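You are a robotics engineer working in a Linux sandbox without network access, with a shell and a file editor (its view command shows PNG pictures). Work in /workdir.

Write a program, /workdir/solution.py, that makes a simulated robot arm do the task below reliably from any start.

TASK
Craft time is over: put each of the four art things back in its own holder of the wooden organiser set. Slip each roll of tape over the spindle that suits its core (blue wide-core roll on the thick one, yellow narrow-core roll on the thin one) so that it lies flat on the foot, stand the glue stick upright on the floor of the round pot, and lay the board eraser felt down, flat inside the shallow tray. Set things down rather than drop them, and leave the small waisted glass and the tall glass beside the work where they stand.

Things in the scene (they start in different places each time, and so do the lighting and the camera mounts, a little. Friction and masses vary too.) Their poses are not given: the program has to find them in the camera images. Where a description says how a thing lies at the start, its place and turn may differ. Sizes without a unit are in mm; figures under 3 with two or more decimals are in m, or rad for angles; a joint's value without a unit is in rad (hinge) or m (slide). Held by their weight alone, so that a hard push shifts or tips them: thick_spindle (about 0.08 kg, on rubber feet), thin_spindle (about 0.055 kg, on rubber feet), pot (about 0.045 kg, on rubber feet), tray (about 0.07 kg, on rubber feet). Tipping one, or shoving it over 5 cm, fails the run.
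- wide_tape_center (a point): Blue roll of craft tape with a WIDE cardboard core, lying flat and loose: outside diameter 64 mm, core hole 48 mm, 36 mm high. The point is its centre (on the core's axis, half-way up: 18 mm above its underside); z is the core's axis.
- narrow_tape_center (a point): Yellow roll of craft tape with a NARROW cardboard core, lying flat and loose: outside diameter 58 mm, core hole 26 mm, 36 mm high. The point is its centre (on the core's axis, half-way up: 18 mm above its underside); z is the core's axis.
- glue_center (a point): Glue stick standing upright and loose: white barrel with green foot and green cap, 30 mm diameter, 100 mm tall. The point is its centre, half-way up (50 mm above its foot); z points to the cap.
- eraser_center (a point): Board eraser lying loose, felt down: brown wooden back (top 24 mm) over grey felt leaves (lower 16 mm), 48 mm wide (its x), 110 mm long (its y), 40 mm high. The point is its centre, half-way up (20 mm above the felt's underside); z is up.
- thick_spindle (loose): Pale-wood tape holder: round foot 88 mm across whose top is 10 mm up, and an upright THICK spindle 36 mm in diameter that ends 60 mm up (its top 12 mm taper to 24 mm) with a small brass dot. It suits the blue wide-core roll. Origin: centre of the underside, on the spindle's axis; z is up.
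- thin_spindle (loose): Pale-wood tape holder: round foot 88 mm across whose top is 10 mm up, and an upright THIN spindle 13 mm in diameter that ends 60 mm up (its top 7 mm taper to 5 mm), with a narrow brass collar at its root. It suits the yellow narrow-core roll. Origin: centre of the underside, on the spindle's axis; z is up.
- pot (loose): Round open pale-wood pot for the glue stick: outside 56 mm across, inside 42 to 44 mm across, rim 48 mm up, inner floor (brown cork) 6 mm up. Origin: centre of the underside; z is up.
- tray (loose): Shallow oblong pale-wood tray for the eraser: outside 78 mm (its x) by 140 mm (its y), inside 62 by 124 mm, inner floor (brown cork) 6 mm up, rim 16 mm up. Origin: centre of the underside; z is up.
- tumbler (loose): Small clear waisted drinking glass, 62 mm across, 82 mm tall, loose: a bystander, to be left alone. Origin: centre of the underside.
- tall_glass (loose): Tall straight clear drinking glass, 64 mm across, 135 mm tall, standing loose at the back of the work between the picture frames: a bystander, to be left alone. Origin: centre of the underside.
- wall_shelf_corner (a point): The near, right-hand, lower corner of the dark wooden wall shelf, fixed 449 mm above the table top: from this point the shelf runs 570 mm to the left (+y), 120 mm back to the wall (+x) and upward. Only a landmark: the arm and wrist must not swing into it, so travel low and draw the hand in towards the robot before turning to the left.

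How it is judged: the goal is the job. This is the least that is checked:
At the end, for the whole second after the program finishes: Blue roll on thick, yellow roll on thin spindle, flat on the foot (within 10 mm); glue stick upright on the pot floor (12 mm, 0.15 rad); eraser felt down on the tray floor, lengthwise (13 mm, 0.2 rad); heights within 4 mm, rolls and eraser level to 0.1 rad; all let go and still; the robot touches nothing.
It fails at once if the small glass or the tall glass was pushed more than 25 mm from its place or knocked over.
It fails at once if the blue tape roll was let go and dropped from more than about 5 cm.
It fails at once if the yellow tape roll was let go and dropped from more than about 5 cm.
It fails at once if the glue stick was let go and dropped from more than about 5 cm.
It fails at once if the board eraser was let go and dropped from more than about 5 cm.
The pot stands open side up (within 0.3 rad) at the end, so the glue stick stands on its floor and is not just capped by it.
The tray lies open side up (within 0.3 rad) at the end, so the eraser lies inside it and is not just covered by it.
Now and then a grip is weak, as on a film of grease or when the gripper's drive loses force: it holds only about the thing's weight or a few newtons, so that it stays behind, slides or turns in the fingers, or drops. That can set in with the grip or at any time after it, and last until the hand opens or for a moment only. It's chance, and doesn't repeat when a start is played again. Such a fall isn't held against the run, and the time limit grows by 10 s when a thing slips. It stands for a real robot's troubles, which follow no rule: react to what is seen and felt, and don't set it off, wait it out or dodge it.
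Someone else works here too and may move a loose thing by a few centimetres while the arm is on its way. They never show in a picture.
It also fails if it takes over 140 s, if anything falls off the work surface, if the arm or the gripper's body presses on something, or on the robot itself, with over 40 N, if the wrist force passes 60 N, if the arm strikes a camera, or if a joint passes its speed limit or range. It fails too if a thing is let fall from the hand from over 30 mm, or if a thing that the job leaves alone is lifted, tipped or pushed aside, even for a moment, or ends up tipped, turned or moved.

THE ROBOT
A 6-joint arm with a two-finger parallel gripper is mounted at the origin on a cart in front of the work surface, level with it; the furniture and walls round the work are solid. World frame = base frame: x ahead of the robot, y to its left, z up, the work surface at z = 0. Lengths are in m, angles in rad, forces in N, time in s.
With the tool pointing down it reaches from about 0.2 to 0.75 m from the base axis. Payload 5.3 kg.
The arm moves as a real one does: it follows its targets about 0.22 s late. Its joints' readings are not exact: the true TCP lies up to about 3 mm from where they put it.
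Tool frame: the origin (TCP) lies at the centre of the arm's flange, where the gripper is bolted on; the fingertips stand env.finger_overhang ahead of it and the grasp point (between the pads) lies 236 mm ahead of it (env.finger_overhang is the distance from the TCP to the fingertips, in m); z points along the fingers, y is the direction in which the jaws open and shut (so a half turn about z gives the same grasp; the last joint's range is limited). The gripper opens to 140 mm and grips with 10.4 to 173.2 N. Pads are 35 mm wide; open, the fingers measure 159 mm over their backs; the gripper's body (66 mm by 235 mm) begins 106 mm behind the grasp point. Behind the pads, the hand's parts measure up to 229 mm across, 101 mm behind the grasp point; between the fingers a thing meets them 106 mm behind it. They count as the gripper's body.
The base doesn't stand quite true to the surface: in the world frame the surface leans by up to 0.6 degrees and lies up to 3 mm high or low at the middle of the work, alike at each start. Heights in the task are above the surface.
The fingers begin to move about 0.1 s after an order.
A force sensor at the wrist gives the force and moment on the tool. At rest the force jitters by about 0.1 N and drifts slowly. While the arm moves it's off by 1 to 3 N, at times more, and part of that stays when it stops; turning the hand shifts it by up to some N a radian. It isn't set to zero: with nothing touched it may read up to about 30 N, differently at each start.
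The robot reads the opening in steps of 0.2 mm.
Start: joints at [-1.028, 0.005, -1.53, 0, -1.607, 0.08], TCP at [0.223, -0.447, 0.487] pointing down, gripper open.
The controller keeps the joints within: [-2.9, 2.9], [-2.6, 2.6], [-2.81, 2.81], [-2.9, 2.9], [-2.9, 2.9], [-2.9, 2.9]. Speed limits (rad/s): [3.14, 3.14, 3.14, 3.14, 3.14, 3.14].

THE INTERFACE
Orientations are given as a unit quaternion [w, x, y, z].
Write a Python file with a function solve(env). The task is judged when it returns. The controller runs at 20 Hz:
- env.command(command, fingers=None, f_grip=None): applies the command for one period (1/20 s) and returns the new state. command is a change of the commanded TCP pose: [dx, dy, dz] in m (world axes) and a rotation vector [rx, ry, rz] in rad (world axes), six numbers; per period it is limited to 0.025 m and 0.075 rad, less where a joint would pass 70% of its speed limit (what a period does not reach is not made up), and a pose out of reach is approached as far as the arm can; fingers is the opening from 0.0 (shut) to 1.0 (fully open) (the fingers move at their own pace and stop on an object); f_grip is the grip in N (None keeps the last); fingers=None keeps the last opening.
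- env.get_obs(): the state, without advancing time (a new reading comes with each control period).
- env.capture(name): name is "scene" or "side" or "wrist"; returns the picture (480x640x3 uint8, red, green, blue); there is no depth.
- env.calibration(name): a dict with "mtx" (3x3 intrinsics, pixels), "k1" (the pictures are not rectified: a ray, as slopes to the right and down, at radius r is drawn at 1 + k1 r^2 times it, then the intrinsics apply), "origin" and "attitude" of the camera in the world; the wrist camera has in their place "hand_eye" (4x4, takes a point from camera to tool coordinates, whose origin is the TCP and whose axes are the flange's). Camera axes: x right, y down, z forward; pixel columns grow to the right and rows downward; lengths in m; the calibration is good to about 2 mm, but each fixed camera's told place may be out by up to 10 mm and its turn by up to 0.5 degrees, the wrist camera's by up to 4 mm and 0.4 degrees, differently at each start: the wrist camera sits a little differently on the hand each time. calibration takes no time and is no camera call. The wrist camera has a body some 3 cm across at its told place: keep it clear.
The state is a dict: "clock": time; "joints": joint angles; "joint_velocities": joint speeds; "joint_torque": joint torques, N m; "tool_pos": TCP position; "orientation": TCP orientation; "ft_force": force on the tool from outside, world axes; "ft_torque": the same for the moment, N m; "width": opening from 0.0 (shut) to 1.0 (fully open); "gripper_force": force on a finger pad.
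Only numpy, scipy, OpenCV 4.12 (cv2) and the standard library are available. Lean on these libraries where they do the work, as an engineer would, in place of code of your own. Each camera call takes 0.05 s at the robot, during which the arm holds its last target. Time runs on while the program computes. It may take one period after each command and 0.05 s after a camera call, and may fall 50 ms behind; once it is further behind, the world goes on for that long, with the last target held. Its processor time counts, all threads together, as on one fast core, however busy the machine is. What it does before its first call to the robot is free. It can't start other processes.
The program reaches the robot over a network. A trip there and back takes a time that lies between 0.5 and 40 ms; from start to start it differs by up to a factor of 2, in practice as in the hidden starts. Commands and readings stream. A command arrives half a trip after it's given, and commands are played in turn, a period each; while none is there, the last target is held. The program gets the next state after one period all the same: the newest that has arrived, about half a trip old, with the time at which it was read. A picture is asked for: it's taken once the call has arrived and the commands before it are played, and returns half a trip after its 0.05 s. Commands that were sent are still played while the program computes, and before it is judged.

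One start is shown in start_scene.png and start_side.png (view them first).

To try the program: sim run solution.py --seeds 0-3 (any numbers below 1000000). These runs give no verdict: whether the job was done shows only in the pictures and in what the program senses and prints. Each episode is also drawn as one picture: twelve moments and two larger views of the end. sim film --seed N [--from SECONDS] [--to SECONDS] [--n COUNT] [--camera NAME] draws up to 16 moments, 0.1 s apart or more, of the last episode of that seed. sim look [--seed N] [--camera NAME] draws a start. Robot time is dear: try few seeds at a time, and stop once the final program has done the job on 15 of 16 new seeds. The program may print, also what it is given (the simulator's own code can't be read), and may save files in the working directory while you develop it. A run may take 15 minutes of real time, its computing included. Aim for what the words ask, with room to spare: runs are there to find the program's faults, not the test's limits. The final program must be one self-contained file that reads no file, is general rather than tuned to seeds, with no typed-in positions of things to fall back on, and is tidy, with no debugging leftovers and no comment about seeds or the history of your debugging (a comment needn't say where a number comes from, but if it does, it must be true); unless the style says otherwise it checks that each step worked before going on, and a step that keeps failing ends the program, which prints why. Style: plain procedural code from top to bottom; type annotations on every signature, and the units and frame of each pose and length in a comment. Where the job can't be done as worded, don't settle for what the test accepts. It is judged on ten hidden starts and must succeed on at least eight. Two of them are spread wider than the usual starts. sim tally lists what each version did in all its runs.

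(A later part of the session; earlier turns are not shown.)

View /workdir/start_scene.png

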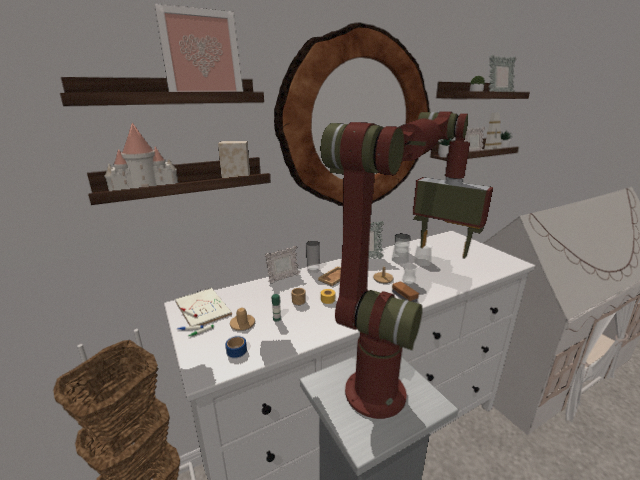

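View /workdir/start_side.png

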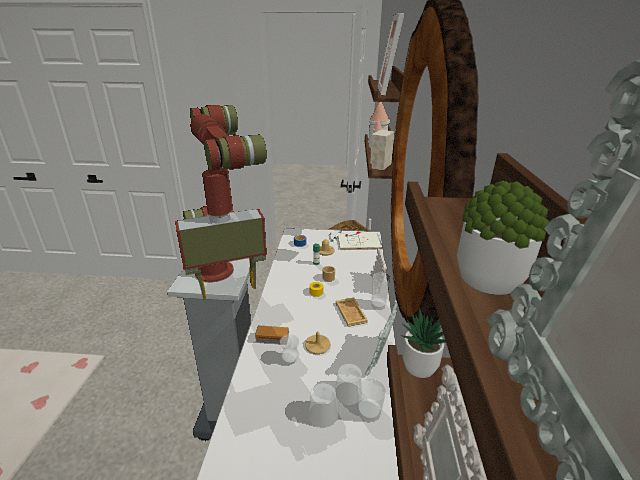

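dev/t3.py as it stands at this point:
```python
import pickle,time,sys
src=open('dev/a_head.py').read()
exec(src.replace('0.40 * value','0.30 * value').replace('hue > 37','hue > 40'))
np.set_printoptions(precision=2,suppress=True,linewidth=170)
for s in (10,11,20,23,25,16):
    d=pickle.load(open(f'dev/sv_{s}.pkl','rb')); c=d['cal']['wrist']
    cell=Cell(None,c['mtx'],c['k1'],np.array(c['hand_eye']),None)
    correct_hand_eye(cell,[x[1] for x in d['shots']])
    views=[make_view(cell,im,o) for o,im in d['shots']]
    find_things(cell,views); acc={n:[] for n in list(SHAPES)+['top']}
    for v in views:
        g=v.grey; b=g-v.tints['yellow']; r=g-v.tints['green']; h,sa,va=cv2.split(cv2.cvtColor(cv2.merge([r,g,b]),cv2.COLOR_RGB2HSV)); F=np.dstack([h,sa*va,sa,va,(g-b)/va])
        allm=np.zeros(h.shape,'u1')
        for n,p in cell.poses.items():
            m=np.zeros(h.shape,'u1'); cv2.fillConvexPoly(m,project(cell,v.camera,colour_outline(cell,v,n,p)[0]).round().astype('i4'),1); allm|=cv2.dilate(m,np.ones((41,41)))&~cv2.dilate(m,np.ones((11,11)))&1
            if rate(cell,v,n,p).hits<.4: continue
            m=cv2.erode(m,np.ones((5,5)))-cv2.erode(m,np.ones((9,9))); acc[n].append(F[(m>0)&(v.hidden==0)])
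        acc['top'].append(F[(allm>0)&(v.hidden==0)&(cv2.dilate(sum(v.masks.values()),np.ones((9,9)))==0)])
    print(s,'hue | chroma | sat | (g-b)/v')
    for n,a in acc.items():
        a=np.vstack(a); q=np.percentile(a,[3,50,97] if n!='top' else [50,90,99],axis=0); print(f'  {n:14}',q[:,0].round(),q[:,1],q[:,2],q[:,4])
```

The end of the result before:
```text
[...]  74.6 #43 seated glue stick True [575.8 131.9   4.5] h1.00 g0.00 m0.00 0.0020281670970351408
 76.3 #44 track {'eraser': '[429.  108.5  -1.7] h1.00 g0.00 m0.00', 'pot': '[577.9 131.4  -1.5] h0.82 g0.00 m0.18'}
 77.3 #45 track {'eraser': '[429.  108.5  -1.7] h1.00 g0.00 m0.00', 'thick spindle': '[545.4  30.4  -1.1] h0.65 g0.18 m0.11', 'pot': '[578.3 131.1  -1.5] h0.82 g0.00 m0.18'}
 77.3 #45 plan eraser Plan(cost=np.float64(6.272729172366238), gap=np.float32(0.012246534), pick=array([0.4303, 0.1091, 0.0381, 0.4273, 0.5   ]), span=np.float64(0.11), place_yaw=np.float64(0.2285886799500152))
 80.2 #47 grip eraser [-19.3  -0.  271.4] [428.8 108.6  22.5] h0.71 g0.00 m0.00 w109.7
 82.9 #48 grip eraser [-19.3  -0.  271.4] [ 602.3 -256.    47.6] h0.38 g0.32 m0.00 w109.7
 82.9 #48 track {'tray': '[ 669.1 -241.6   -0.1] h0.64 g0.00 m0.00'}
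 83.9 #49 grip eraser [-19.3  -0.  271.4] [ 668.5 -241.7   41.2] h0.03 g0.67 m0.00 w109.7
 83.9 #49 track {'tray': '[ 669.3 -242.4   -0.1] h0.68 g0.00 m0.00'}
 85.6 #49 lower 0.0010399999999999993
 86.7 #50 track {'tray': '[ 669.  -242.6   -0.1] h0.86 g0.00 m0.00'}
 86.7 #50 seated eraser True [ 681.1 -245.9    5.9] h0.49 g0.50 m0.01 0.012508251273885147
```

```bash
cd /workdir; cat > dev/show.py <<'E'
import pickle,sys
exec(open('/workdir/solution.py').read())
ims=[]
for a in sys.argv[1:]:
    s,i=a.split(':'); i=int(i); d=pickle.load(open(f'/workdir/dev/run_{s}.pkl','rb')); c=d['cal']['wrist']
    cell=Cell(None,c['mtx'],c['k1'],d.get('he',np.array(c['hand_eye'])),None)
    o,im=d['shots'][i]; v=make_view(cell,im,o); im=np.clip(im[...,::-1]*1.25,0,255).astype('u1').copy()
    cs=cv2.findContours(v.hidden.astype('u1'),cv2.RETR_LIST,cv2.CHAIN_APPROX_NONE)[0]; cv2.drawContours(im,cs,-1,(255,0,255),1)
    P=[]
    if i in d.get('grips',{}): n,g=d['grips'][i]; P.append((n,v.tool@g))
    if i in d.get('seats',{}): P.append(d['seats'][i])
    for n,p in P:
        for q in project(cell,v.camera,colour_outline(cell,v,n,p)[0]): cv2.circle(im,tuple(np.round(q).astype(int).tolist()),1,(0,0,255))
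    cv2.putText(im,a,(5,25),0,.8,(0,0,255),2); ims.append(im[:430])
while len(ims)%3: ims.append(ims[0]*0)
cv2.imwrite('/workdir/m.png',np.vstack([np.hstack(ims[i:i+3]) for i in range(0,len(ims),3)]))
E
cat > dev/lg.py <<'E'
import pickle,sys,numpy as np
d=pickle.load(open(f'/workdir/dev/run_{sys.argv[1]}.pkl','rb'))
if len(sys.argv)>2:
  for l in d['log']:
    if float(sys.argv[2])<=l['clock']<=float(sys.argv[3]): print('%.2f'%l['clock'],(l['tool_pos']*1e3).round(1),'w%.1f g%.1f'%(l['width']*140,l['gripper_force']),l['ft_force'].round(1))
else: print('\n'.join(d['ev']))
E
python3 dev/show.py 0:15 0:16 0:21 0:42 0:49 0:50 1:16 1:17 1:27; python3 dev/lg.py 0 34.8 37.5;  python3 dev/lg.py 0 23.5 24.8;python3 dev/lg.py 1 26 29.5; python3 dev/lg.py 1 | head -12; cat dev/out.txt | head -3
```

View /workdir/m.png

View /workdir/pics/film_12_0.png

```text
34.84 [ 410.6 -440.   258.4] w80.0 g0.0 [-2.7  3.2 -7.6]
34.89 [ 410.6 -440.   258.1] w80.0 g0.0 [-2.7  3.3 -7.5]
34.94 [ 410.6 -440.1  258. ] w80.0 g0.0 [-2.5  3.  -7.7]
34.99 [ 410.6 -440.1  257.9] w80.0 g0.0 [-2.5  3.2 -7.6]
35.04 [ 410.6 -440.1  257.8] w80.0 g0.0 [-2.6  3.3 -7.3]
35.09 [ 410.6 -440.1  257.8] w80.0 g0.0 [-2.4  3.  -7.4]
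35.14 [ 410.6 -440.1  257.8] w77.7 g0.0 [-2.5  3.3 -7.6]
35.19 [ 410.6 -440.   257.7] w74.4 g0.0 [-2.5  3.1 -7.6]
35.24 [ 410.6 -440.   257.7] w70.5 g0.0 [-2.6  2.9 -7.3]
35.29 [ 410.6 -440.   257.7] w66.7 g0.0 [-2.7  3.2 -7.4]
35.34 [ 410.6 -440.   257.7] w62.7 g0.0 [-2.7  3.  -7.3]
35.39 [ 410.6 -440.   257.6] w58.7 g0.0 [-2.9  2.4 -7.5]
35.44 [ 410.6 -440.   257.6] w57.8 g20.0 [-2.8  3.  -7. ]
35.49 [ 410.6 -440.   257.6] w57.8 g20.0 [-2.5  3.  -7.3]
35.54 [ 410.6 -440.   257.6] w57.8 g20.0 [-2.7  3.  -7. ]
35.59 [ 410.6 -440.   257.6] w56.4 g6.4 [-2.7  3.1 -7.5]
35.64 [ 410.6 -440.   257.6] w56.4 g3.1 [-2.3  3.1 -7.3]
35.69 [ 410.6 -440.   257.6] w56.4 g2.8 [-2.6  3.1 -7.4]
35.74 [ 410.6 -440.   257.6] w56.4 g2.8 [-2.7  2.9 -7.8]
35.79 [ 410.6 -440.   257.6] w56.4 g2.8 [-2.6  3.4 -7.3]
35.84 [ 410.6 -440.   257.6] w56.4 g2.8 [-2.6  3.2 -7.4]
35.89 [ 410.6 -440.   257.6] w56.4 g2.8 [-2.5  3.3 -7.5]
35.94 [ 410.6 -440.   257.6] w56.4 g2.8 [-2.7  2.9 -7.6]
36.05 [ 410.6 -440.   257.6] w56.4 g2.8 [-2.6  2.9 -7.6]
36.10 [ 410.6 -440.   257.6] w56.4 g2.8 [-2.7  3.1 -7.3]
36.15 [ 410.6 -440.   257.6] w56.4 g2.8 [-2.9  3.1 -7.3]
36.20 [ 410.6 -440.   257.6] w56.4 g2.8 [-2.7  2.9 -7.3]
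36.25 [ 410.5 -439.9  257.7] w56.4 g2.8 [-1.1  1.2 -7.5]
36.30 [ 409.9 -439.4  258.3] w56.4 g2.8 [ -3.1   3.3 -10.2]
36.35 [ 409.6 -439.1  261.2] w56.4 g2.8 [-4.   2.7 -9.2]
36.40 [ 409.7 -439.2  265.5] w56.4 g2.8 [-2.8  4.2 -8.3]
36.45 [ 410.  -439.5  269.9] w56.4 g2.8 [-2.8  3.1 -7.2]
36.50 [ 410.2 -439.7  273.6] w56.4 g2.8 [-2.3  3.3 -7. ]
36.55 [ 410.4 -439.8  276.3] w56.4 g2.8 [-2.2  3.2 -7. ]
36.60 [ 410.4 -439.9  278.2] w56.4 g2.8 [-2.5  3.6 -7.3]
36.65 [ 410.5 -439.9  279.5] w56.4 g2.8 [-2.9  3.2 -7.8]
36.70 [ 410.5 -440.   280.4] w56.4 g2.8 [-2.8  3.3 -7.4]
36.81 [ 410.5 -440.   281.6] w56.4 g2.8 [-2.8  3.1 -7.8]
36.86 [ 410.5 -440.   281.9] w56.4 g2.8 [-2.8  3.2 -7.5]
36.91 [ 410.5 -440.   282.1] w56.2 g2.8 [-2.4  3.4 -7.9]
36.96 [ 410.5 -440.   282.3] w56.2 g2.8 [-2.5  3.5 -7.4]
37.01 [ 410.5 -440.   282.4] w56.2 g2.8 [-2.4  3.5 -7.9]
37.06 [ 410.5 -440.   282.4] w56.2 g2.8 [-2.4  3.5 -7.9]
37.11 [ 410.5 -440.   282.5] w56.2 g2.8 [-2.7  3.1 -7.9]
37.16 [ 410.5 -440.   282.5] w56.2 g2.8 [-2.7  3.4 -7.9]
37.21 [ 410.5 -440.   282.9] w56.1 g2.8 [-2.3  3.  -8.5]
37.26 [ 410.5 -440.   283.8] w54.5 g0.9 [-2.6  3.  -7. ]
37.31 [ 410.5 -440.   285.6] w36.1 g0.0 [-4.3  1.4 -6.9]
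37.36 [ 410.5 -440.1  287.6] w13.1 g0.0 [-2.1  3.1 -7.4]
37.41 [ 410.2 -440.3  289.6] w4.5 g0.0 [-2.3  3.2 -7.3]
37.46 [ 409.9 -440.4  291.3] w8.7 g0.0 [-2.6  2.8 -7. ]
23.52 [ 422.5 -497.4  351.5] w58.3 g20.0 [-3.6  2.  -8.4]
23.57 [ 422.  -498.9  350.9] w58.3 g20.0 [-3.3  1.9 -8.4]
23.62 [ 421.7 -499.8  350.3] w58.3 g20.0 [-3.2  1.9 -8.6]
23.68 [ 421.6 -500.4  349.7] w58.3 g20.0 [-3.9  1.9 -8.3]
23.73 [ 421.6 -500.7  349.3] w58.3 g20.0 [-3.5  2.1 -8.4]
23.77 [ 421.7 -500.9  349. ] w58.3 g20.0 [-3.3  2.4 -8.2]
23.89 [ 421.7 -501.2  348.5] w58.3 g20.0 [-3.2  2.3 -8.7]
23.94 [ 421.7 -501.3  348.4] w58.5 g14.8 [-3.2  2.6 -8.1]
23.99 [ 422.  -501.6  348.4] w56.4 g20.0 [-4.1  2.8 -8.7]
24.04 [ 422.8 -502.4  348.3] w56.4 g20.0 [-5.2  2.5 -8.6]
24.09 [ 425.2 -503.2  348.2] w56.4 g20.0 [-5.8  2.1 -8.5]
24.14 [ 430.3 -503.7  347.9] w56.4 g20.0 [-5.9  2.3 -8. ]
24.19 [ 437.8 -503.9  347.5] w56.4 g20.0 [-5.   2.3 -8.2]
24.24 [ 446.8 -503.9  346.9] w56.4 g20.0 [-2.8  2.2 -8.1]
24.29 [ 456.3 -503.8  346.2] w56.4 g20.0 [-2.6  2.  -8.6]
24.34 [ 465.1 -503.6  345.4] w56.4 g20.0 [-2.2  1.8 -7.8]
24.39 [ 472.5 -503.4  344.7] w56.4 g20.0 [-2.2  2.6 -8.6]
24.44 [ 478.1 -503.1  344.1] w56.4 g20.0 [-2.4  1.9 -8.4]
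24.49 [ 482.2 -502.6  343.7] w56.4 g20.0 [-2.4  2.3 -8.7]
24.54 [ 484.9 -502.2  343.5] w56.4 g20.0 [-2.7  2.5 -8.4]
24.59 [ 486.8 -501.9  343.4] w56.4 g20.0 [-2.7  2.7 -7.8]
24.64 [ 488.  -501.6  343.4] w56.4 g20.0 [-3.1  2.7 -8.5]
24.69 [ 488.9 -501.3  343.4] w56.4 g20.0 [-3.4  2.6 -8.3]
24.74 [ 489.4 -501.1  343.5] w56.4 g20.0 [-3.7  2.2 -8.3]
26.02 [543.1 107.4 337.1] w62.2 g7.8 [ 2.8 -0.3 -1.8]
26.07 [543.2 107.4 333.9] w62.2 g7.8 [ 3.  -0.6 -1.9]
26.12 [543.1 107.4 330.2] w62.2 g7.8 [ 2.3 -0.1 -2.6]
26.18 [542.9 107.3 326.5] w62.2 g7.8 [ 2.4 -0.3 -2.7]
26.23 [542.8 107.3 322.7] w62.2 g7.8 [ 2.5 -0.4 -2.5]
26.27 [542.6 107.2 319.1] w62.2 g7.8 [ 2.7 -0.7 -2.4]
26.32 [542.5 107.2 315.5] w62.2 g7.8 [ 2.7 -0.2 -2.5]
26.38 [542.5 107.2 311.9] w62.2 g7.8 [ 2.1 -0.4 -2.9]
26.43 [542.4 107.2 308.5] w62.2 g7.8 [ 2.  -0.6 -2.5]
26.48 [542.4 107.2 305. ] w62.2 g7.8 [ 2.2  0.  -2.7]
26.52 [542.3 107.2 301.6] w62.2 g7.8 [ 2.  -0.6 -2.6]
26.57 [542.3 107.2 298.2] w62.2 g7.8 [ 2.1 -0.5 -2.7]
26.62 [542.3 107.2 294.9] w62.2 g7.8 [ 2.  -0.4 -2.7]
26.68 [542.3 107.2 291.5] w62.2 g7.8 [ 2.  -0.7 -2.2]
26.73 [542.3 107.2 288.2] w62.2 g7.8 [ 1.9 -0.5 -2.4]
26.77 [542.3 107.2 284.8] w62.2 g7.8 [ 2.  -0.6 -2.1]
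26.82 [542.3 107.2 281.5] w62.2 g7.8 [ 1.8 -0.5 -2.5]
26.88 [542.3 107.1 278.5] w62.2 g7.8 [ 1.8 -0.3 -2.8]
26.93 [542.2 107.1 276.1] w62.2 g7.8 [ 2.1 -0.4 -2.4]
26.98 [542.2 107.1 274.4] w62.2 g7.8 [ 2.  -0.4 -2.9]
27.02 [542.2 107.1 273.1] w62.2 g7.8 [ 2.3 -0.2 -2.8]
27.07 [542.2 107.1 272.2] w62.2 g7.8 [ 2.3 -0.1 -2.6]
27.12 [542.3 107.1 271.5] w62.2 g7.8 [ 2.1 -0.8 -2.5]
27.18 [542.3 107.1 270.9] w62.2 g7.8 [ 2.3 -0.6 -2.5]
27.23 [542.3 107.2 270.4] w62.2 g7.8 [ 2.3 -0.7 -2.6]
27.27 [542.3 107.2 269.9] w62.2 g7.8 [ 2.5 -0.4 -2.6]
27.32 [542.3 107.2 269.4] w62.2 g7.8 [ 2.3 -0.4 -2.7]
27.38 [542.3 107.1 268.9] w62.2 g7.8 [ 2.1 -0.5 -2.5]
27.43 [542.3 107.1 268.4] w62.2 g7.8 [ 2.3 -0.4 -2.4]
27.48 [542.3 107.1 268. ] w62.2 g7.8 [ 2.2 -0.3 -2.4]
27.52 [542.3 107.1 267.5] w62.2 g7.8 [ 1.9 -0.6 -2.5]
27.57 [542.3 107.1 267.1] w62.2 g7.8 [ 2.3 -0.4 -2.4]
27.62 [542.3 107.1 266.6] w62.2 g7.8 [ 2.2 -0.5 -2.3]
27.68 [542.3 107.1 266.2] w62.2 g7.8 [ 2.3 -0.7 -2. ]
27.73 [542.3 107.1 265.8] w62.2 g7.8 [ 2.1 -0.7 -1.3]
27.77 [542.3 107.1 265.4] w62.2 g7.8 [ 2.  -0.9 -1. ]
27.82 [542.3 107.1 265. ] w62.2 g7.8 [ 2.  -0.9 -0.7]
27.88 [542.3 107.1 264.5] w62.2 g7.8 [ 2.  -1.  -1.4]
27.93 [542.3 107.1 264. ] w62.2 g7.8 [ 2.2 -0.9 -0.9]
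27.98 [542.3 107.1 263.6] w62.2 g7.8 [ 2.1 -0.8 -1.1]
28.02 [542.3 107.1 263.1] w62.2 g7.8 [ 2.3 -0.6 -1.2]
28.07 [542.3 107.1 262.7] w62.2 g7.8 [ 2.6 -0.9 -1.1]
28.12 [542.3 107.1 262.2] w62.2 g7.8 [ 2.4 -0.8 -1.1]
28.18 [542.3 107.1 261.8] w62.2 g7.8 [ 2.5 -0.9 -1.2]
28.23 [542.3 107.1 261.4] w62.2 g7.8 [ 2.5 -0.7 -1.2]
28.27 [542.3 107.1 261.1] w62.2 g7.8 [ 2.4 -0.9 -1.3]
28.32 [542.3 107.1 260.9] w62.2 g7.8 [ 2.5 -0.7 -1.3]
28.38 [542.3 107.1 260.8] w62.2 g7.8 [ 2.5 -0.6 -1.5]
28.43 [542.3 107.1 260.8] w62.2 g7.8 [ 2.1 -0.9 -1.2]
28.48 [542.3 107.1 260.7] w62.2 g7.8 [ 2.6 -0.7 -1.2]
28.52 [542.3 107.1 260.7] w62.2 g7.8 [ 2.4 -0.6 -1.2]
28.57 [542.3 107.1 260.7] w62.2 g7.8 [ 2.5 -0.8 -1.2]
28.62 [542.3 107.1 260.7] w62.2 g7.8 [ 2.5 -0.9 -1.4]
28.68 [542.2 107.1 260.6] w67.1 g0.0 [ 2.5 -0.6 -1.9]
28.73 [542.2 107.1 260.6] w72.1 g0.0 [ 2.1 -0.6 -2. ]
28.77 [542.2 107.1 260.6] w73.9 g0.0 [ 2.2 -0.8 -2.1]
28.82 [542.2 107.1 260.6] w74.4 g0.0 [ 2.5 -0.6 -1.9]
28.88 [542.2 107.1 260.6] w74.6 g0.0 [ 2.3 -0.6 -2.1]
28.93 [542.2 107.1 260.6] w74.7 g0.0 [ 2.4 -0.6 -1.8]
28.98 [542.2 107.1 260.6] w74.7 g0.0 [ 2.4 -0.6 -1.7]
29.02 [542.2 107.1 260.6] w74.7 g0.0 [ 2.4 -0.3 -1.8]
29.07 [542.2 107.1 260.6] w74.7 g0.0 [ 2.2 -0.6 -1.7]
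29.12 [542.1 107.1 260.6] w74.7 g0.0 [ 3.9  0.1 -2.6]
29.18 [541.2 106.9 262. ] w74.7 g0.0 [ 0.9 -0.7 -4.3]
29.23 [540.9 106.8 266.1] w74.7 g0.0 [ 0.6 -0.2 -4.2]
29.27 [541.1 106.8 272.3] w74.7 g0.0 [ 1.6 -0.4 -2.9]
29.32 [541.6 107.  279.4] w74.7 g0.0 [ 1.5 -1.3 -2.7]
29.38 [541.9 107.1 287. ] w74.7 g0.0 [ 2.2  0.5 -1.8]
29.43 [542.2 107.1 294.5] w74.7 g0.0 [ 2.1 -0.2 -1.4]
29.48 [542.4 107.2 301.6] w74.7 g0.0 [ 1.9 -0.2 -1.3]
 15.4 #10 survey [-0.0048  0.0066 -0.0012] [array([ 0.71  , -0.1763]), array([ 0.3063, -0.5463])] {'blue roll': array([ 0.459, -0.356]), 'yellow roll': array([0.438, 0.006]), 'glue stick': array([ 0.394, -0.251]), 'eraser': array([0.343, 0.275]), 'thick spindle': array([0.54 , 0.107]), 'thin spindle': array([ 0.464, -0.532]), 'pot': array([ 0.596, -0.16 ]), 'tray': array([ 0.56 , -0.315])}
 18.3 #11 track {'blue roll': '[ 460.4 -356.4   -1.3] h1.00 g0.00 m0.00', 'thin spindle': '[ 464.6 -531.9   -1.1] h0.78 g0.00 m0.00', 'pot': '[ 596.3 -155.7   -0.7] h0.44 g0.00 m0.00', 'tray': '[ 559.8 -313.6   -0.7] h0.94 g0.00 m0.00'}
 19.2 #12 track {'blue roll': '[ 460.2 -356.8   -1.4] h1.00 g0.00 m0.00', 'thin spindle': '[ 464.1 -532.1   -1.1] h0.56 g0.00 m0.00', 'tray': '[ 559.4 -314.    -0.7] h0.90 g0.00 m0.00'}
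 19.2 #12 plan blue roll Plan(cost=np.float64(0.20641606368300636), gap=np.float32(0.019963644), pick=array([ 0.4589, -0.3556,  0.0197, -0.1235,  0.    ]), span=np.float64(0.064), place_yaw=np.float64(0.0))
 22.2 #14 grip blue roll [ -1.   -0.  257.5] [ 459.  -356.8   22.2] h0.61 g0.00 m0.00 w63.7
 24.7 #15 grip blue roll [ -1.   -0.  257.5] [470.3 106.   89.3] h0.61 g0.00 m0.00 w63.7
 24.7 #15 track {'yellow roll': '[437.8   6.3  -1.9] h0.57 g0.00 m0.00', 'thick spindle': '[541.2 107.4  -1.4] h1.00 g0.00 m0.00'}
 25.6 #16 grip blue roll [ -1.   -0.  257.5] [540.6 107.8  84.2] h0.61 g0.00 m0.00 w63.7
 25.6 #16 track {'thick spindle': '[540.8 106.1  -1.4] h0.58 g0.00 m0.00'}
 28.5 #16 lower -0.005999999999999998
 29.8 #17 track {'thick spindle': '[540.  106.2  -1.5] h0.83 g0.00 m0.17'}
 29.8 #17 seated blue roll True [541.3 107.7   8.5] h1.00 g0.00 m0.00 0.001992331887336807
seed 0: ran (88.14 s, 1.78 s of it while the program computed)
  peaks (forces smoothed over 0.04 s; joint_speed as a share of its limit): {'wrist_N': 10.85, 'joint_speed': 0.36}
  printed:
```

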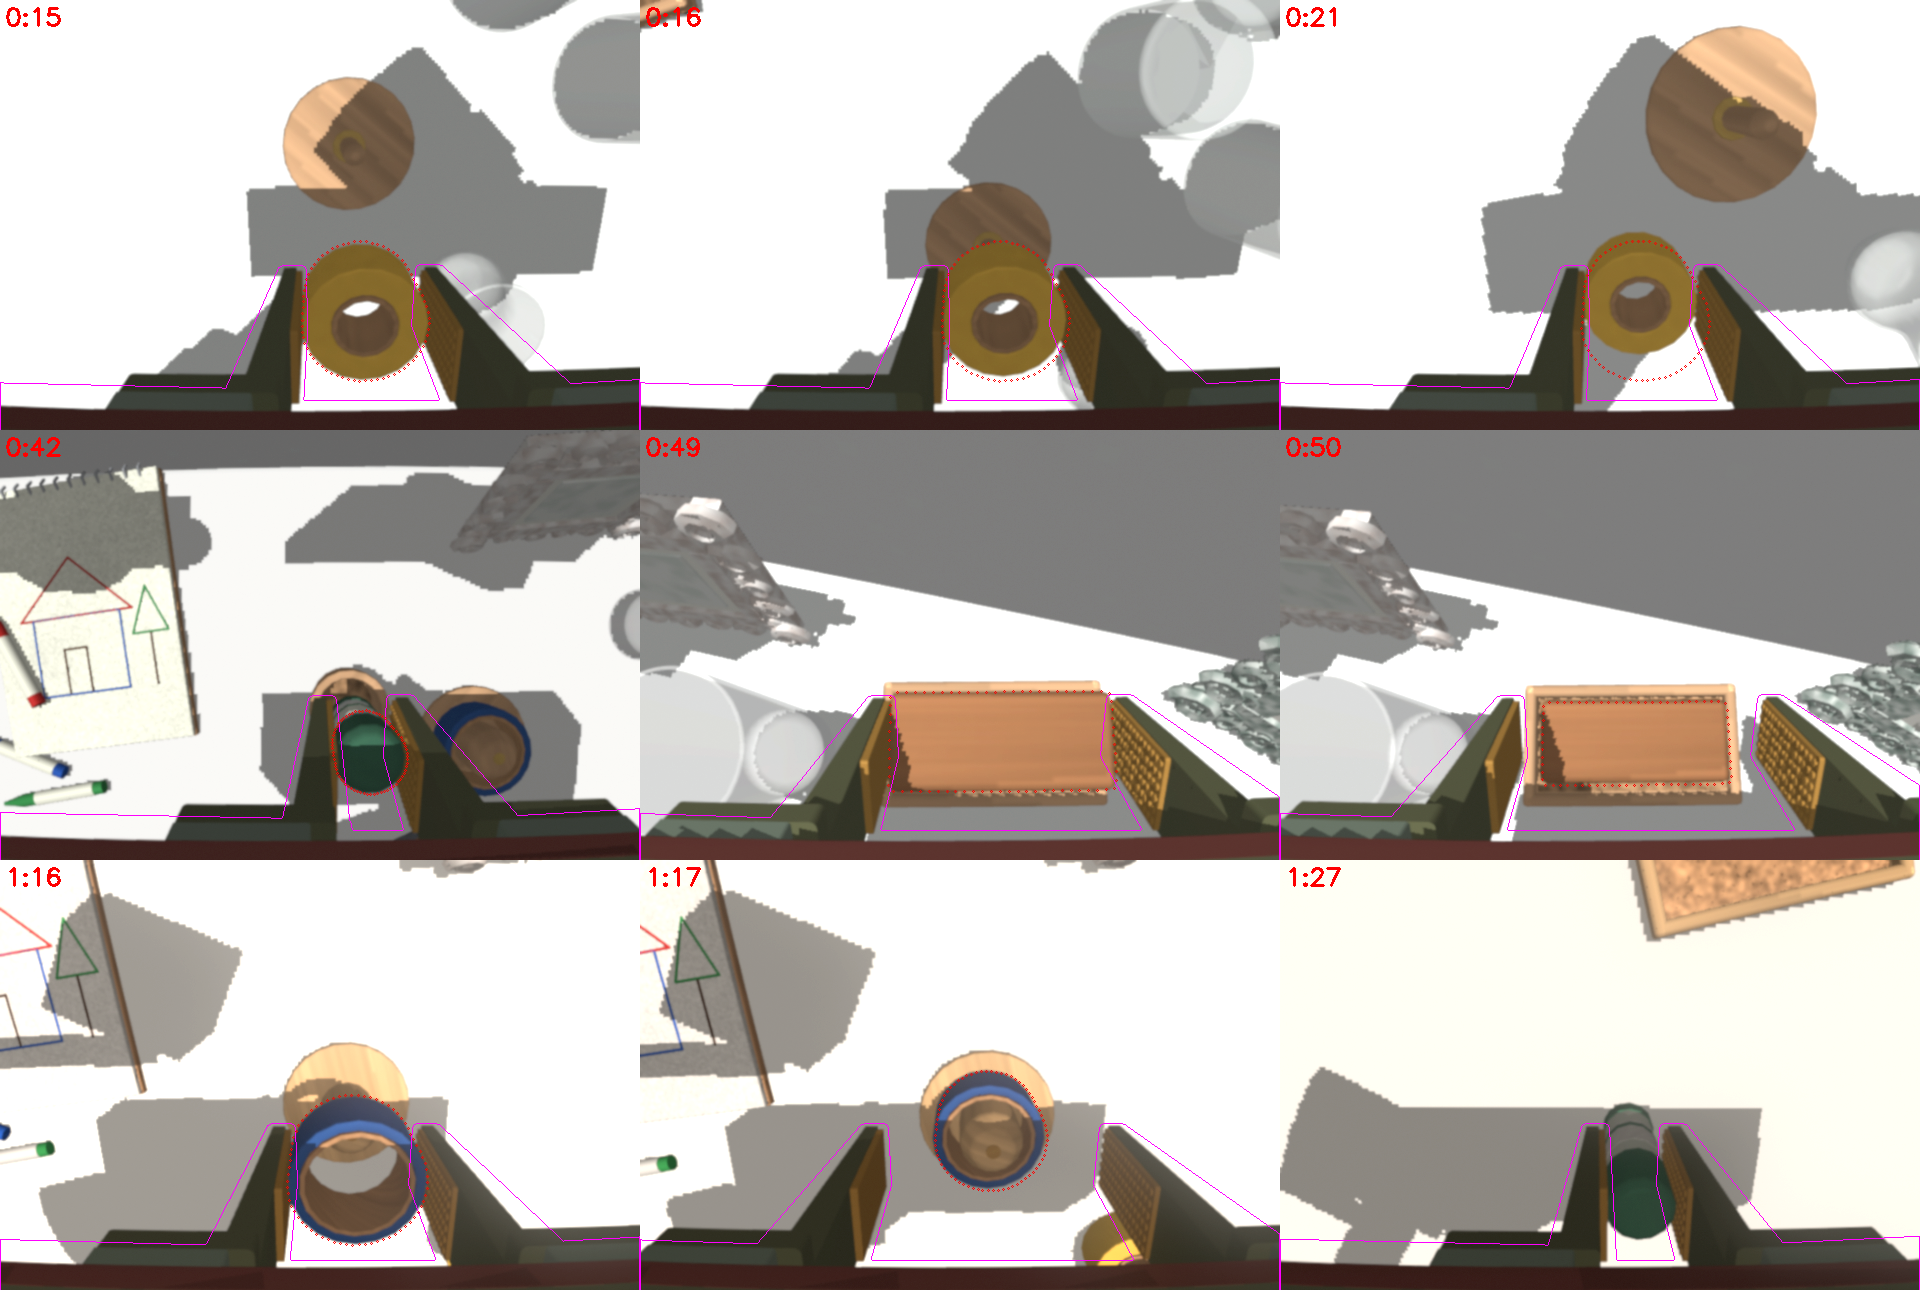

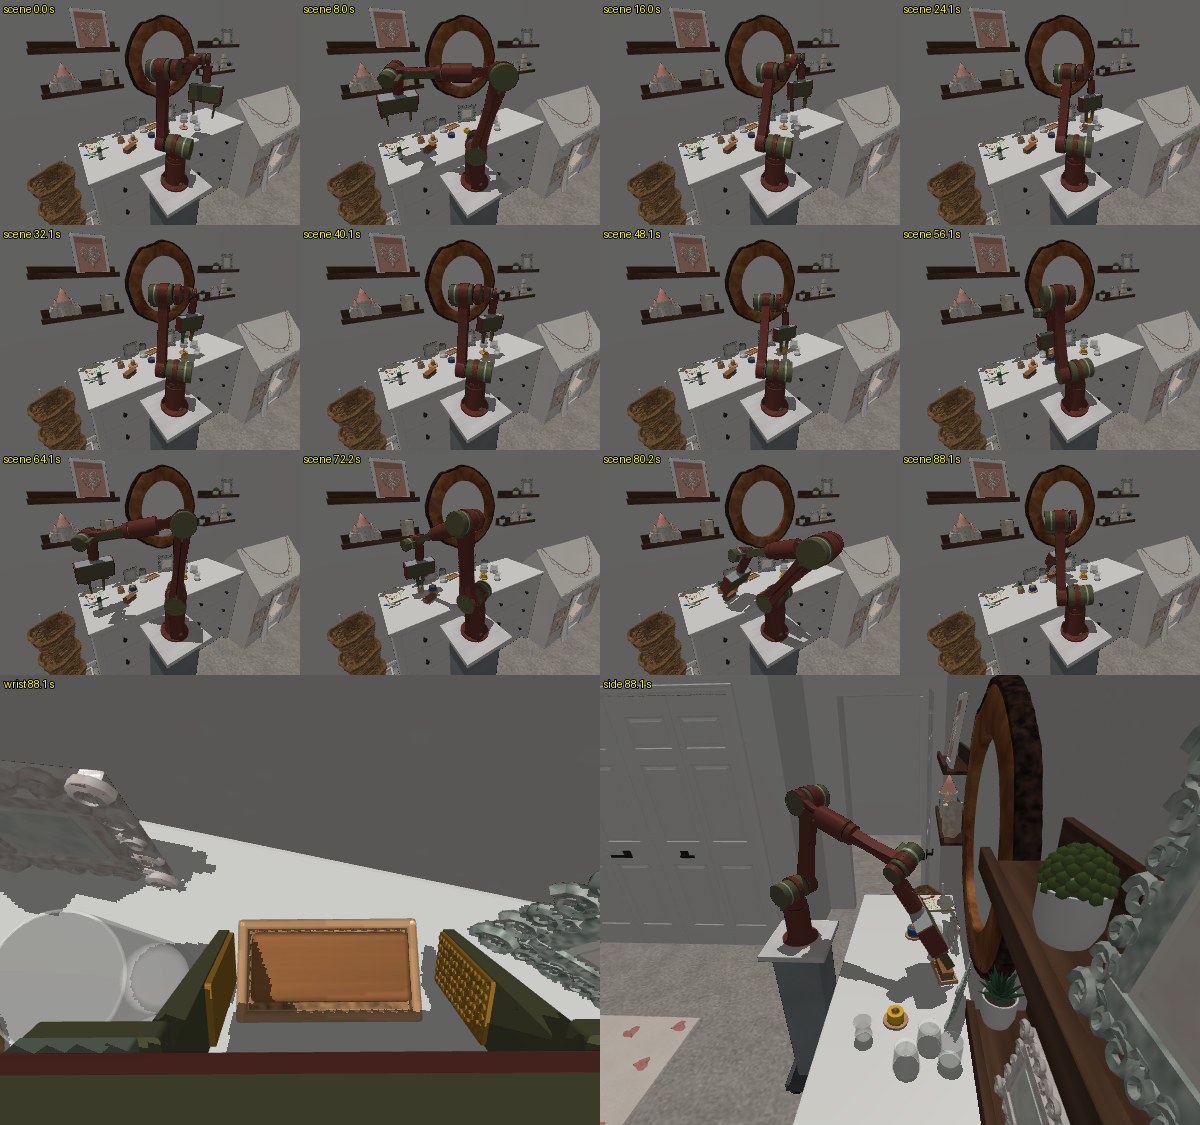

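```bash
cd /workdir; cat > dev/t3.py <<'E'
import pickle,time,sys
exec(open('solution.py').read())
np.set_printoptions(precision=3,suppress=True,linewidth=170)
def feats(v):
    g=v.grey; b=g-v.tints['yellow']; r=g-v.tints['green']; h,sa,va=cv2.split(cv2.cvtColor(cv2.merge([r,g,b]),cv2.COLOR_RGB2HSV))
    L=np.log(g+.05); t=np.abs(cv2.GaussianBlur(L,(0,0),1)-cv2.GaussianBlur(L,(0,0),3))
    return np.dstack([h,sa,t])
for f in [f'sv_{s}' for s in (10,11,20,23,25,16)]+['run_0','run_1']:
    d=pickle.load(open(f'dev/{f}.pkl','rb')); c=d['cal']['wrist']
    cell=Cell(None,c['mtx'],c['k1'],np.array(c['hand_eye']),None)
    correct_hand_eye(cell,[x[1] for x in d['shots'][:10]])
    views=[make_view(cell,im,o) for o,im in d['shots'][:10]]
    find_things(cell,views); print(f,end=' ')
    for n,hx,hy,z in (('eraser',.019,.05,.04),('tray',.024,.054,.006),('thin spindle',.028,.028,.01)):
        a=[]
        for v in views:
            if rate(cell,v,n,cell.poses[n]).hits>.9:
                P=np.dstack([*np.meshgrid(np.linspace(-hx,hx,20),np.linspace(-hy,hy,40)),np.full((40,20),z)])
                a.append(sample(feats(v),project(cell,v.camera,transform(cell.poses[n],P))).reshape(-1,3))
        q=np.percentile(np.vstack(a),[10,50,90],axis=0); print(n[:4],q[:,0].round(1),q[:,1].round(2),q[1,2].round(4),end=' | ')
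    print()
out=[]
for s,i in ((0,49),(0,50),(1,41),(1,42),(1,27),(1,31)):
    d=pickle.load(open(f'dev/run_{s}.pkl','rb')); cell.hand_eye=d['he']; o,im=d['shots'][i]; v=make_view(cell,im,o); F=feats(v)
    a=cv2.applyColorMap(np.clip((F[...,0]-15)*10,0,255).astype('u1'),cv2.COLORMAP_TURBO); a[v.masks['wood']==0]=0; a[v.masks['green']>0]=255
    out.append(np.vstack([x[110:420,200:520] for x in (im[...,::-1],a,cv2.applyColorMap(np.clip(F[...,1]*400,0,255).astype('u1'),cv2.COLORMAP_TURBO))]))
cv2.imwrite('m.png',np.hstack(out))
E
python3 dev/t3.py; python3 dev/lg.py 1 | sed -n 20,45p
```

View /workdir/m.png

```text
sv_10 eras [24.1 24.4 24.9] [0.53 0.53 0.54] 0.007 | tray [31.3 31.5 31.7] [0.44 0.44 0.44] 0.0229 | thin [31.  31.4 32.2] [0.4  0.41 0.43] 0.0135 | 
sv_11 eras [25.8 26.  26.3] [0.54 0.54 0.54] 0.0133 | tray [28.9 29.2 29.4] [0.44 0.44 0.45] 0.0256 | thin [29.9 30.1 30.6] [0.41 0.41 0.43] 0.012 | 
sv_20 eras [23.4 23.8 24.1] [0.51 0.53 0.54] 0.0104 | tray [26.  26.4 26.8] [0.4  0.41 0.44] 0.0229 | thin [32.2 32.7 33.4] [0.35 0.37 0.41] 0.0213 | 
sv_23 eras [25.1 25.5 26. ] [0.53 0.53 0.54] 0.0086 | tray [31.3 32.3 32.6] [0.43 0.43 0.43] 0.026 | thin [33.5 34.  34.8] [0.39 0.4  0.41] 0.0147 | 
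sv_25 eras [25.3 25.6 26. ] [0.53 0.53 0.54] 0.0079 | tray [26.  26.4 26.7] [0.45 0.46 0.47] 0.0317 | thin [28.5 28.8 29.8] [0.4  0.4  0.41] 0.0179 | 
sv_16 eras [23.  23.8 24.4] [0.48 0.51 0.54] 0.0097 | tray [27.1 27.4 27.7] [0.41 0.43 0.44] 0.0225 | thin [33.6 36.4 40.4] [0.36 0.39 0.42] 0.0128 | 
run_0 eras [24.3 24.7 25.4] [0.53 0.54 0.55] 0.0038 | tray [28.2 28.5 28.8] [0.43 0.43 0.44] 0.0235 | thin [27.8 28.1 29.5] [0.4  0.4  0.41] 0.0133 | 
run_1 eras [20.4 21.5 22.8] [0.36 0.48 0.55] 0.0084 | tray [26.9 27.3 27.8] [0.39 0.41 0.45] 0.0182 | thin [32.  32.3 32.7] [0.36 0.38 0.38] 0.0119 | 
 39.7 #23 track {'thin spindle': '[ 463.1 -530.3   -1.1] h0.60 g0.00 m0.00', 'tray': '[ 557.9 -312.5   -0.7] h0.54 g0.00 m0.00'}
 41.9 #23 lower 0.0010399999999999993
 43.1 #24 track {'thin spindle': '[ 462.6 -530.4   -1.1] h0.86 g0.07 m0.07', 'tray': '[ 557.5 -312.4   -0.7] h0.50 g0.00 m0.00'}
 43.1 #24 seated yellow roll True [ 463.3 -529.8    8.9] h0.85 g0.00 m0.15 0.0009551555220475755
 44.8 #25 track {'glue stick': '[ 394.1 -249.4   -1.9] h1.00 g0.00 m0.00', 'tray': '[ 559.8 -312.9   -0.7] h0.53 g0.00 m0.00'}
 45.7 #26 track {'glue stick': '[ 394.6 -249.7   -1.9] h1.00 g0.00 m0.00', 'tray': '[ 560.3 -313.5   -0.8] h0.47 g0.00 m0.00'}
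 45.7 #26 plan glue stick Plan(cost=np.float64(0.5278730730212415), gap=np.float32(0.01940025), pick=array([ 0.3939, -0.2506,  0.0621,  0.0408,  0.    ]), span=np.float64(0.03), place_yaw=np.float64(0.5235987755982988))
 50.5 #28 track {'thin spindle': '[ 466.8 -532.7   -1.1] h0.61 g0.00 m0.00', 'pot': '[ 598.7 -157.8   -0.7] h0.51 g0.00 m0.00', 'tray': '[ 561.2 -313.7   -0.8] h0.85 g0.00 m0.00'}
 51.6 #29 track {'pot': '[ 598.9 -158.4   -0.7] h0.60 g0.00 m0.00', 'tray': '[ 561.3 -314.3   -0.8] h0.97 g0.00 m0.00', 'glue stick': '[ 394.2 -250.    -1.9] h0.85 g0.00 m0.15'}
 52.4 #30 track {'pot': '[ 599.  -158.3   -0.8] h0.43 g0.00 m0.00', 'tray': '[ 561.3 -314.5   -0.8] h0.76 g0.00 m0.00', 'glue stick': '[ 394.  -250.1   -1.9] h0.96 g0.00 m0.04'}
 52.4 #30 plan glue stick Plan(cost=np.float64(0.7501323414048682), gap=np.float32(0.04686955), pick=array([ 0.3943, -0.2495,  0.0641,  0.0001,  0.25  ]), span=np.float64(0.03), place_yaw=np.float64(0.0))
 55.7 #32 grip glue stick [-17.   -0.  300.3] [ 393.7 -249.7   22.3] h0.35 g0.00 m0.07 w29.5
 57.1 #33 grip glue stick [-17.   -0.  300.3] [ 528.7 -159.    77.8] h0.35 g0.00 m0.07 w29.5
 57.1 #33 track {'thick spindle': '[539.3 108.7  -1.3] h0.58 g0.00 m0.00', 'pot': '[ 597.  -159.8   -0.8] h1.00 g0.00 m0.00', 'tray': '[ 561.  -315.1   -0.8] h1.00 g0.00 m0.00'}
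 58.1 #34 grip glue stick [-17.   -0.  300.3] [ 595.9 -159.8   72.6] h0.35 g0.00 m0.07 w29.5
 58.1 #34 track {'thick spindle': '[538.7 107.9  -1.3] h0.42 g0.00 m0.00', 'tray': '[ 561.1 -316.2   -0.8] h0.69 g0.06 m0.00'}
 60.2 #34 lower 0.0010399999999999993
 61.6 #35 track {'thick spindle': '[538.2 108.1  -1.5] h0.43 g0.00 m0.03', 'pot': '[ 595.6 -160.9   -0.7] h0.93 g0.00 m0.07', 'tray': '[ 560.5 -316.    -0.8] h0.69 g0.00 m0.00'}
 61.6 #35 seated glue stick True [ 598.6 -160.1    5.3] h0.92 g0.00 m0.08 0.003097450117985107
 64.0 #36 track {'eraser': '[344.  274.5  -2.9] h0.99 g0.00 m0.01'}
 64.8 #37 track {'eraser': '[344.4 273.9  -2.9] h1.00 g0.00 m0.00'}
 64.8 #37 plan eraser Plan(cost=np.float64(0.9641033693141694), gap=np.float32(0.032454144), pick=array([ 0.3427,  0.2751,  0.0251, -0.5623,  0.    ]), span=np.float64(0.048), place_yaw=np.float64(-1.2854711590855592))
 67.8 #39 grip eraser [ -0.3  -0.3 264.5] [343.9 274.1  21. ] h0.40 g0.00 m0.00 w47.8
 70.8 #40 grip eraser [ -0.3  -0.3 264.5] [ 540.9 -248.5   46.1] h0.14 g0.26 m0.00 w47.8
 70.8 #40 track {'tray': '[ 560.4 -315.1   -0.8] h0.75 g0.00 m0.00'}
 71.7 #41 grip eraser [ -0.3  -0.3 264.5] [ 560.1 -315.4   40.8] h0.12 g0.28 m0.00 w47.8
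```

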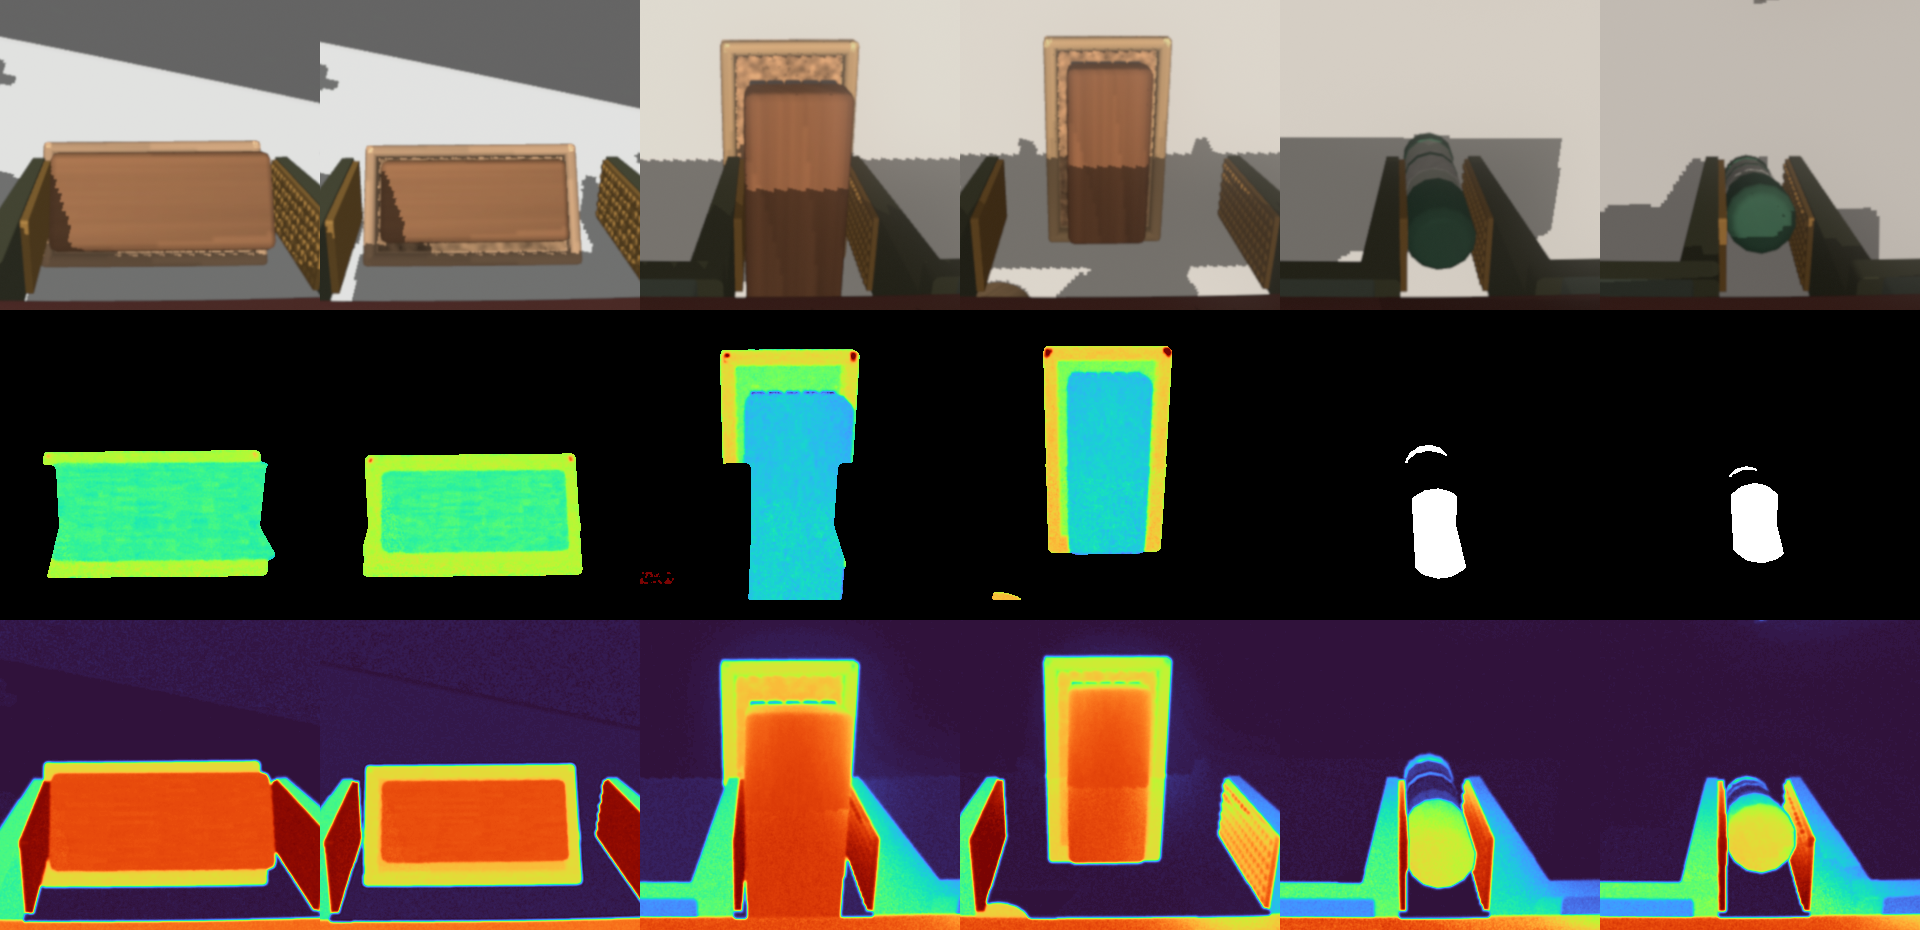

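```bash
cd /workdir; cat > dev/t4.py <<'E'
import pickle,time,sys
exec(open('solution.py').read())
np.set_printoptions(precision=1,suppress=True,linewidth=200)
out=[]
for s,i,xy in ((1,26,(.3946,-.2497,-.0019)),(1,27,(.3946,-.2497,-.0019)),(1,25,(.3941,-.2494,-.0019)),(0,37,(.4432,.336,-.0024)),(0,38,(.4432,.336,-.0024)),(0,39,(.4432,.336,-.0024))):
    d=pickle.load(open(f'dev/run_{s}.pkl','rb')); c=d['cal']['wrist']; cell=Cell(None,c['mtx'],c['k1'],d['he'],None); o,im=d['shots'][i]; v=make_view(cell,im,o)
    p=make_pose(xy); pts,n=colour_outline(cell,v,'glue stick',p); px=project(cell,v.camera,pts); print(find_edges(v,'green',px,n,8)[::2])
    im=cv2.resize(np.clip(im[...,::-1]*1.7,0,255).astype('u1'),None,fx=4,fy=4,interpolation=cv2.INTER_CUBIC)
    for b in ((.07,.1),(0,.012)):
        for q in project(cell,v.camera,outline(cell,v,transform(p,prism_points(SHAPES['glue stick'],b)))[0]): cv2.circle(im,tuple(np.round(q*4+1.5).astype(int).tolist()),1,(0,0,255))
    u,w=(px.mean(0)*4).astype(int); out.append(im[w-440:w+240,u-160:u+160])
cv2.imwrite('m.png',np.hstack(out))
E
python3 dev/t4.py
```

View /workdir/m.png

```text
[-0.9 -0.8 -0.8 -0.7 -0.6 -0.8 -0.5 -0.8 -0.6 -0.9 -0.7 -1.4 -0.8 -1.  -0.9 -0.6 -0.6 -0.5 -0.5 -1.  -0.8 -0.9 -0.9 -1.2 -1.1 -1.2 -1.  -1.1 -0.6 -0.7 -0.6 -0.6 -0.3 -0.6 -0.6 -0.5]
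[ nan  nan  nan  nan -2.3 -1.9 -1.3 -1.2 -1.  -1.  -0.9  nan  nan  nan  nan  nan  nan  nan  nan  nan  nan  nan -1.5 -1.6 -2.  -1.7 -2.2 -2.   nan  nan  nan  nan  nan  nan  nan  nan]
[-0.7 -0.6 -0.7 -0.7 -0.5 -0.9 -0.5 -0.8 -0.4 -0.7 -0.5 -0.7 -0.7 -0.5 -0.5 -0.3 -0.5 -0.6 -0.5 -0.2 -0.7 -0.6 -0.2 -0.9 -0.7 -0.8 -0.3 -0.9 -0.4 -0.6 -0.3 -0.3 -2.  -0.9 -0.5 -0.4]
[-1.1 -1.6 -1.1 -1.2 -1.1 -0.8 -0.8 -0.5 -0.7 -0.6 -0.4 -0.5 -0.1 -0.2 -0.1 -0.1 -0.   0.2  0.4 -0.2  0.7 -0.8 -0.6 -0.8 -1.  -1.1 -1.3 -1.  -0.9 -1.1 -1.5 -1.3 -1.2 -0.9 -1.1 -1.3]
[-0.7 -0.8 -0.4 -0.9 -0.8 -0.5 -0.7 -0.4 -0.9 -0.7 -0.9 -1.  -0.7 -1.2 -0.6 -1.1 -1.1 -0.5 -0.7 -0.8 -1.1 -1.2 -1.3 -1.1 -1.4 -1.2 -1.3 -1.1 -1.4 -1.  -1.2 -0.9 -0.9 -0.4 -0.6 -0.6]
[ nan  nan  nan  nan  nan  nan -1.8 -1.2 -1.8 -1.3 -1.6 -1.4  nan  nan  nan  nan  nan  nan  nan  nan  nan  nan  nan -1.1 -1.3 -0.9 -1.4 -0.9 -1.3 -0.7  nan  nan  nan  nan  nan  nan]
```

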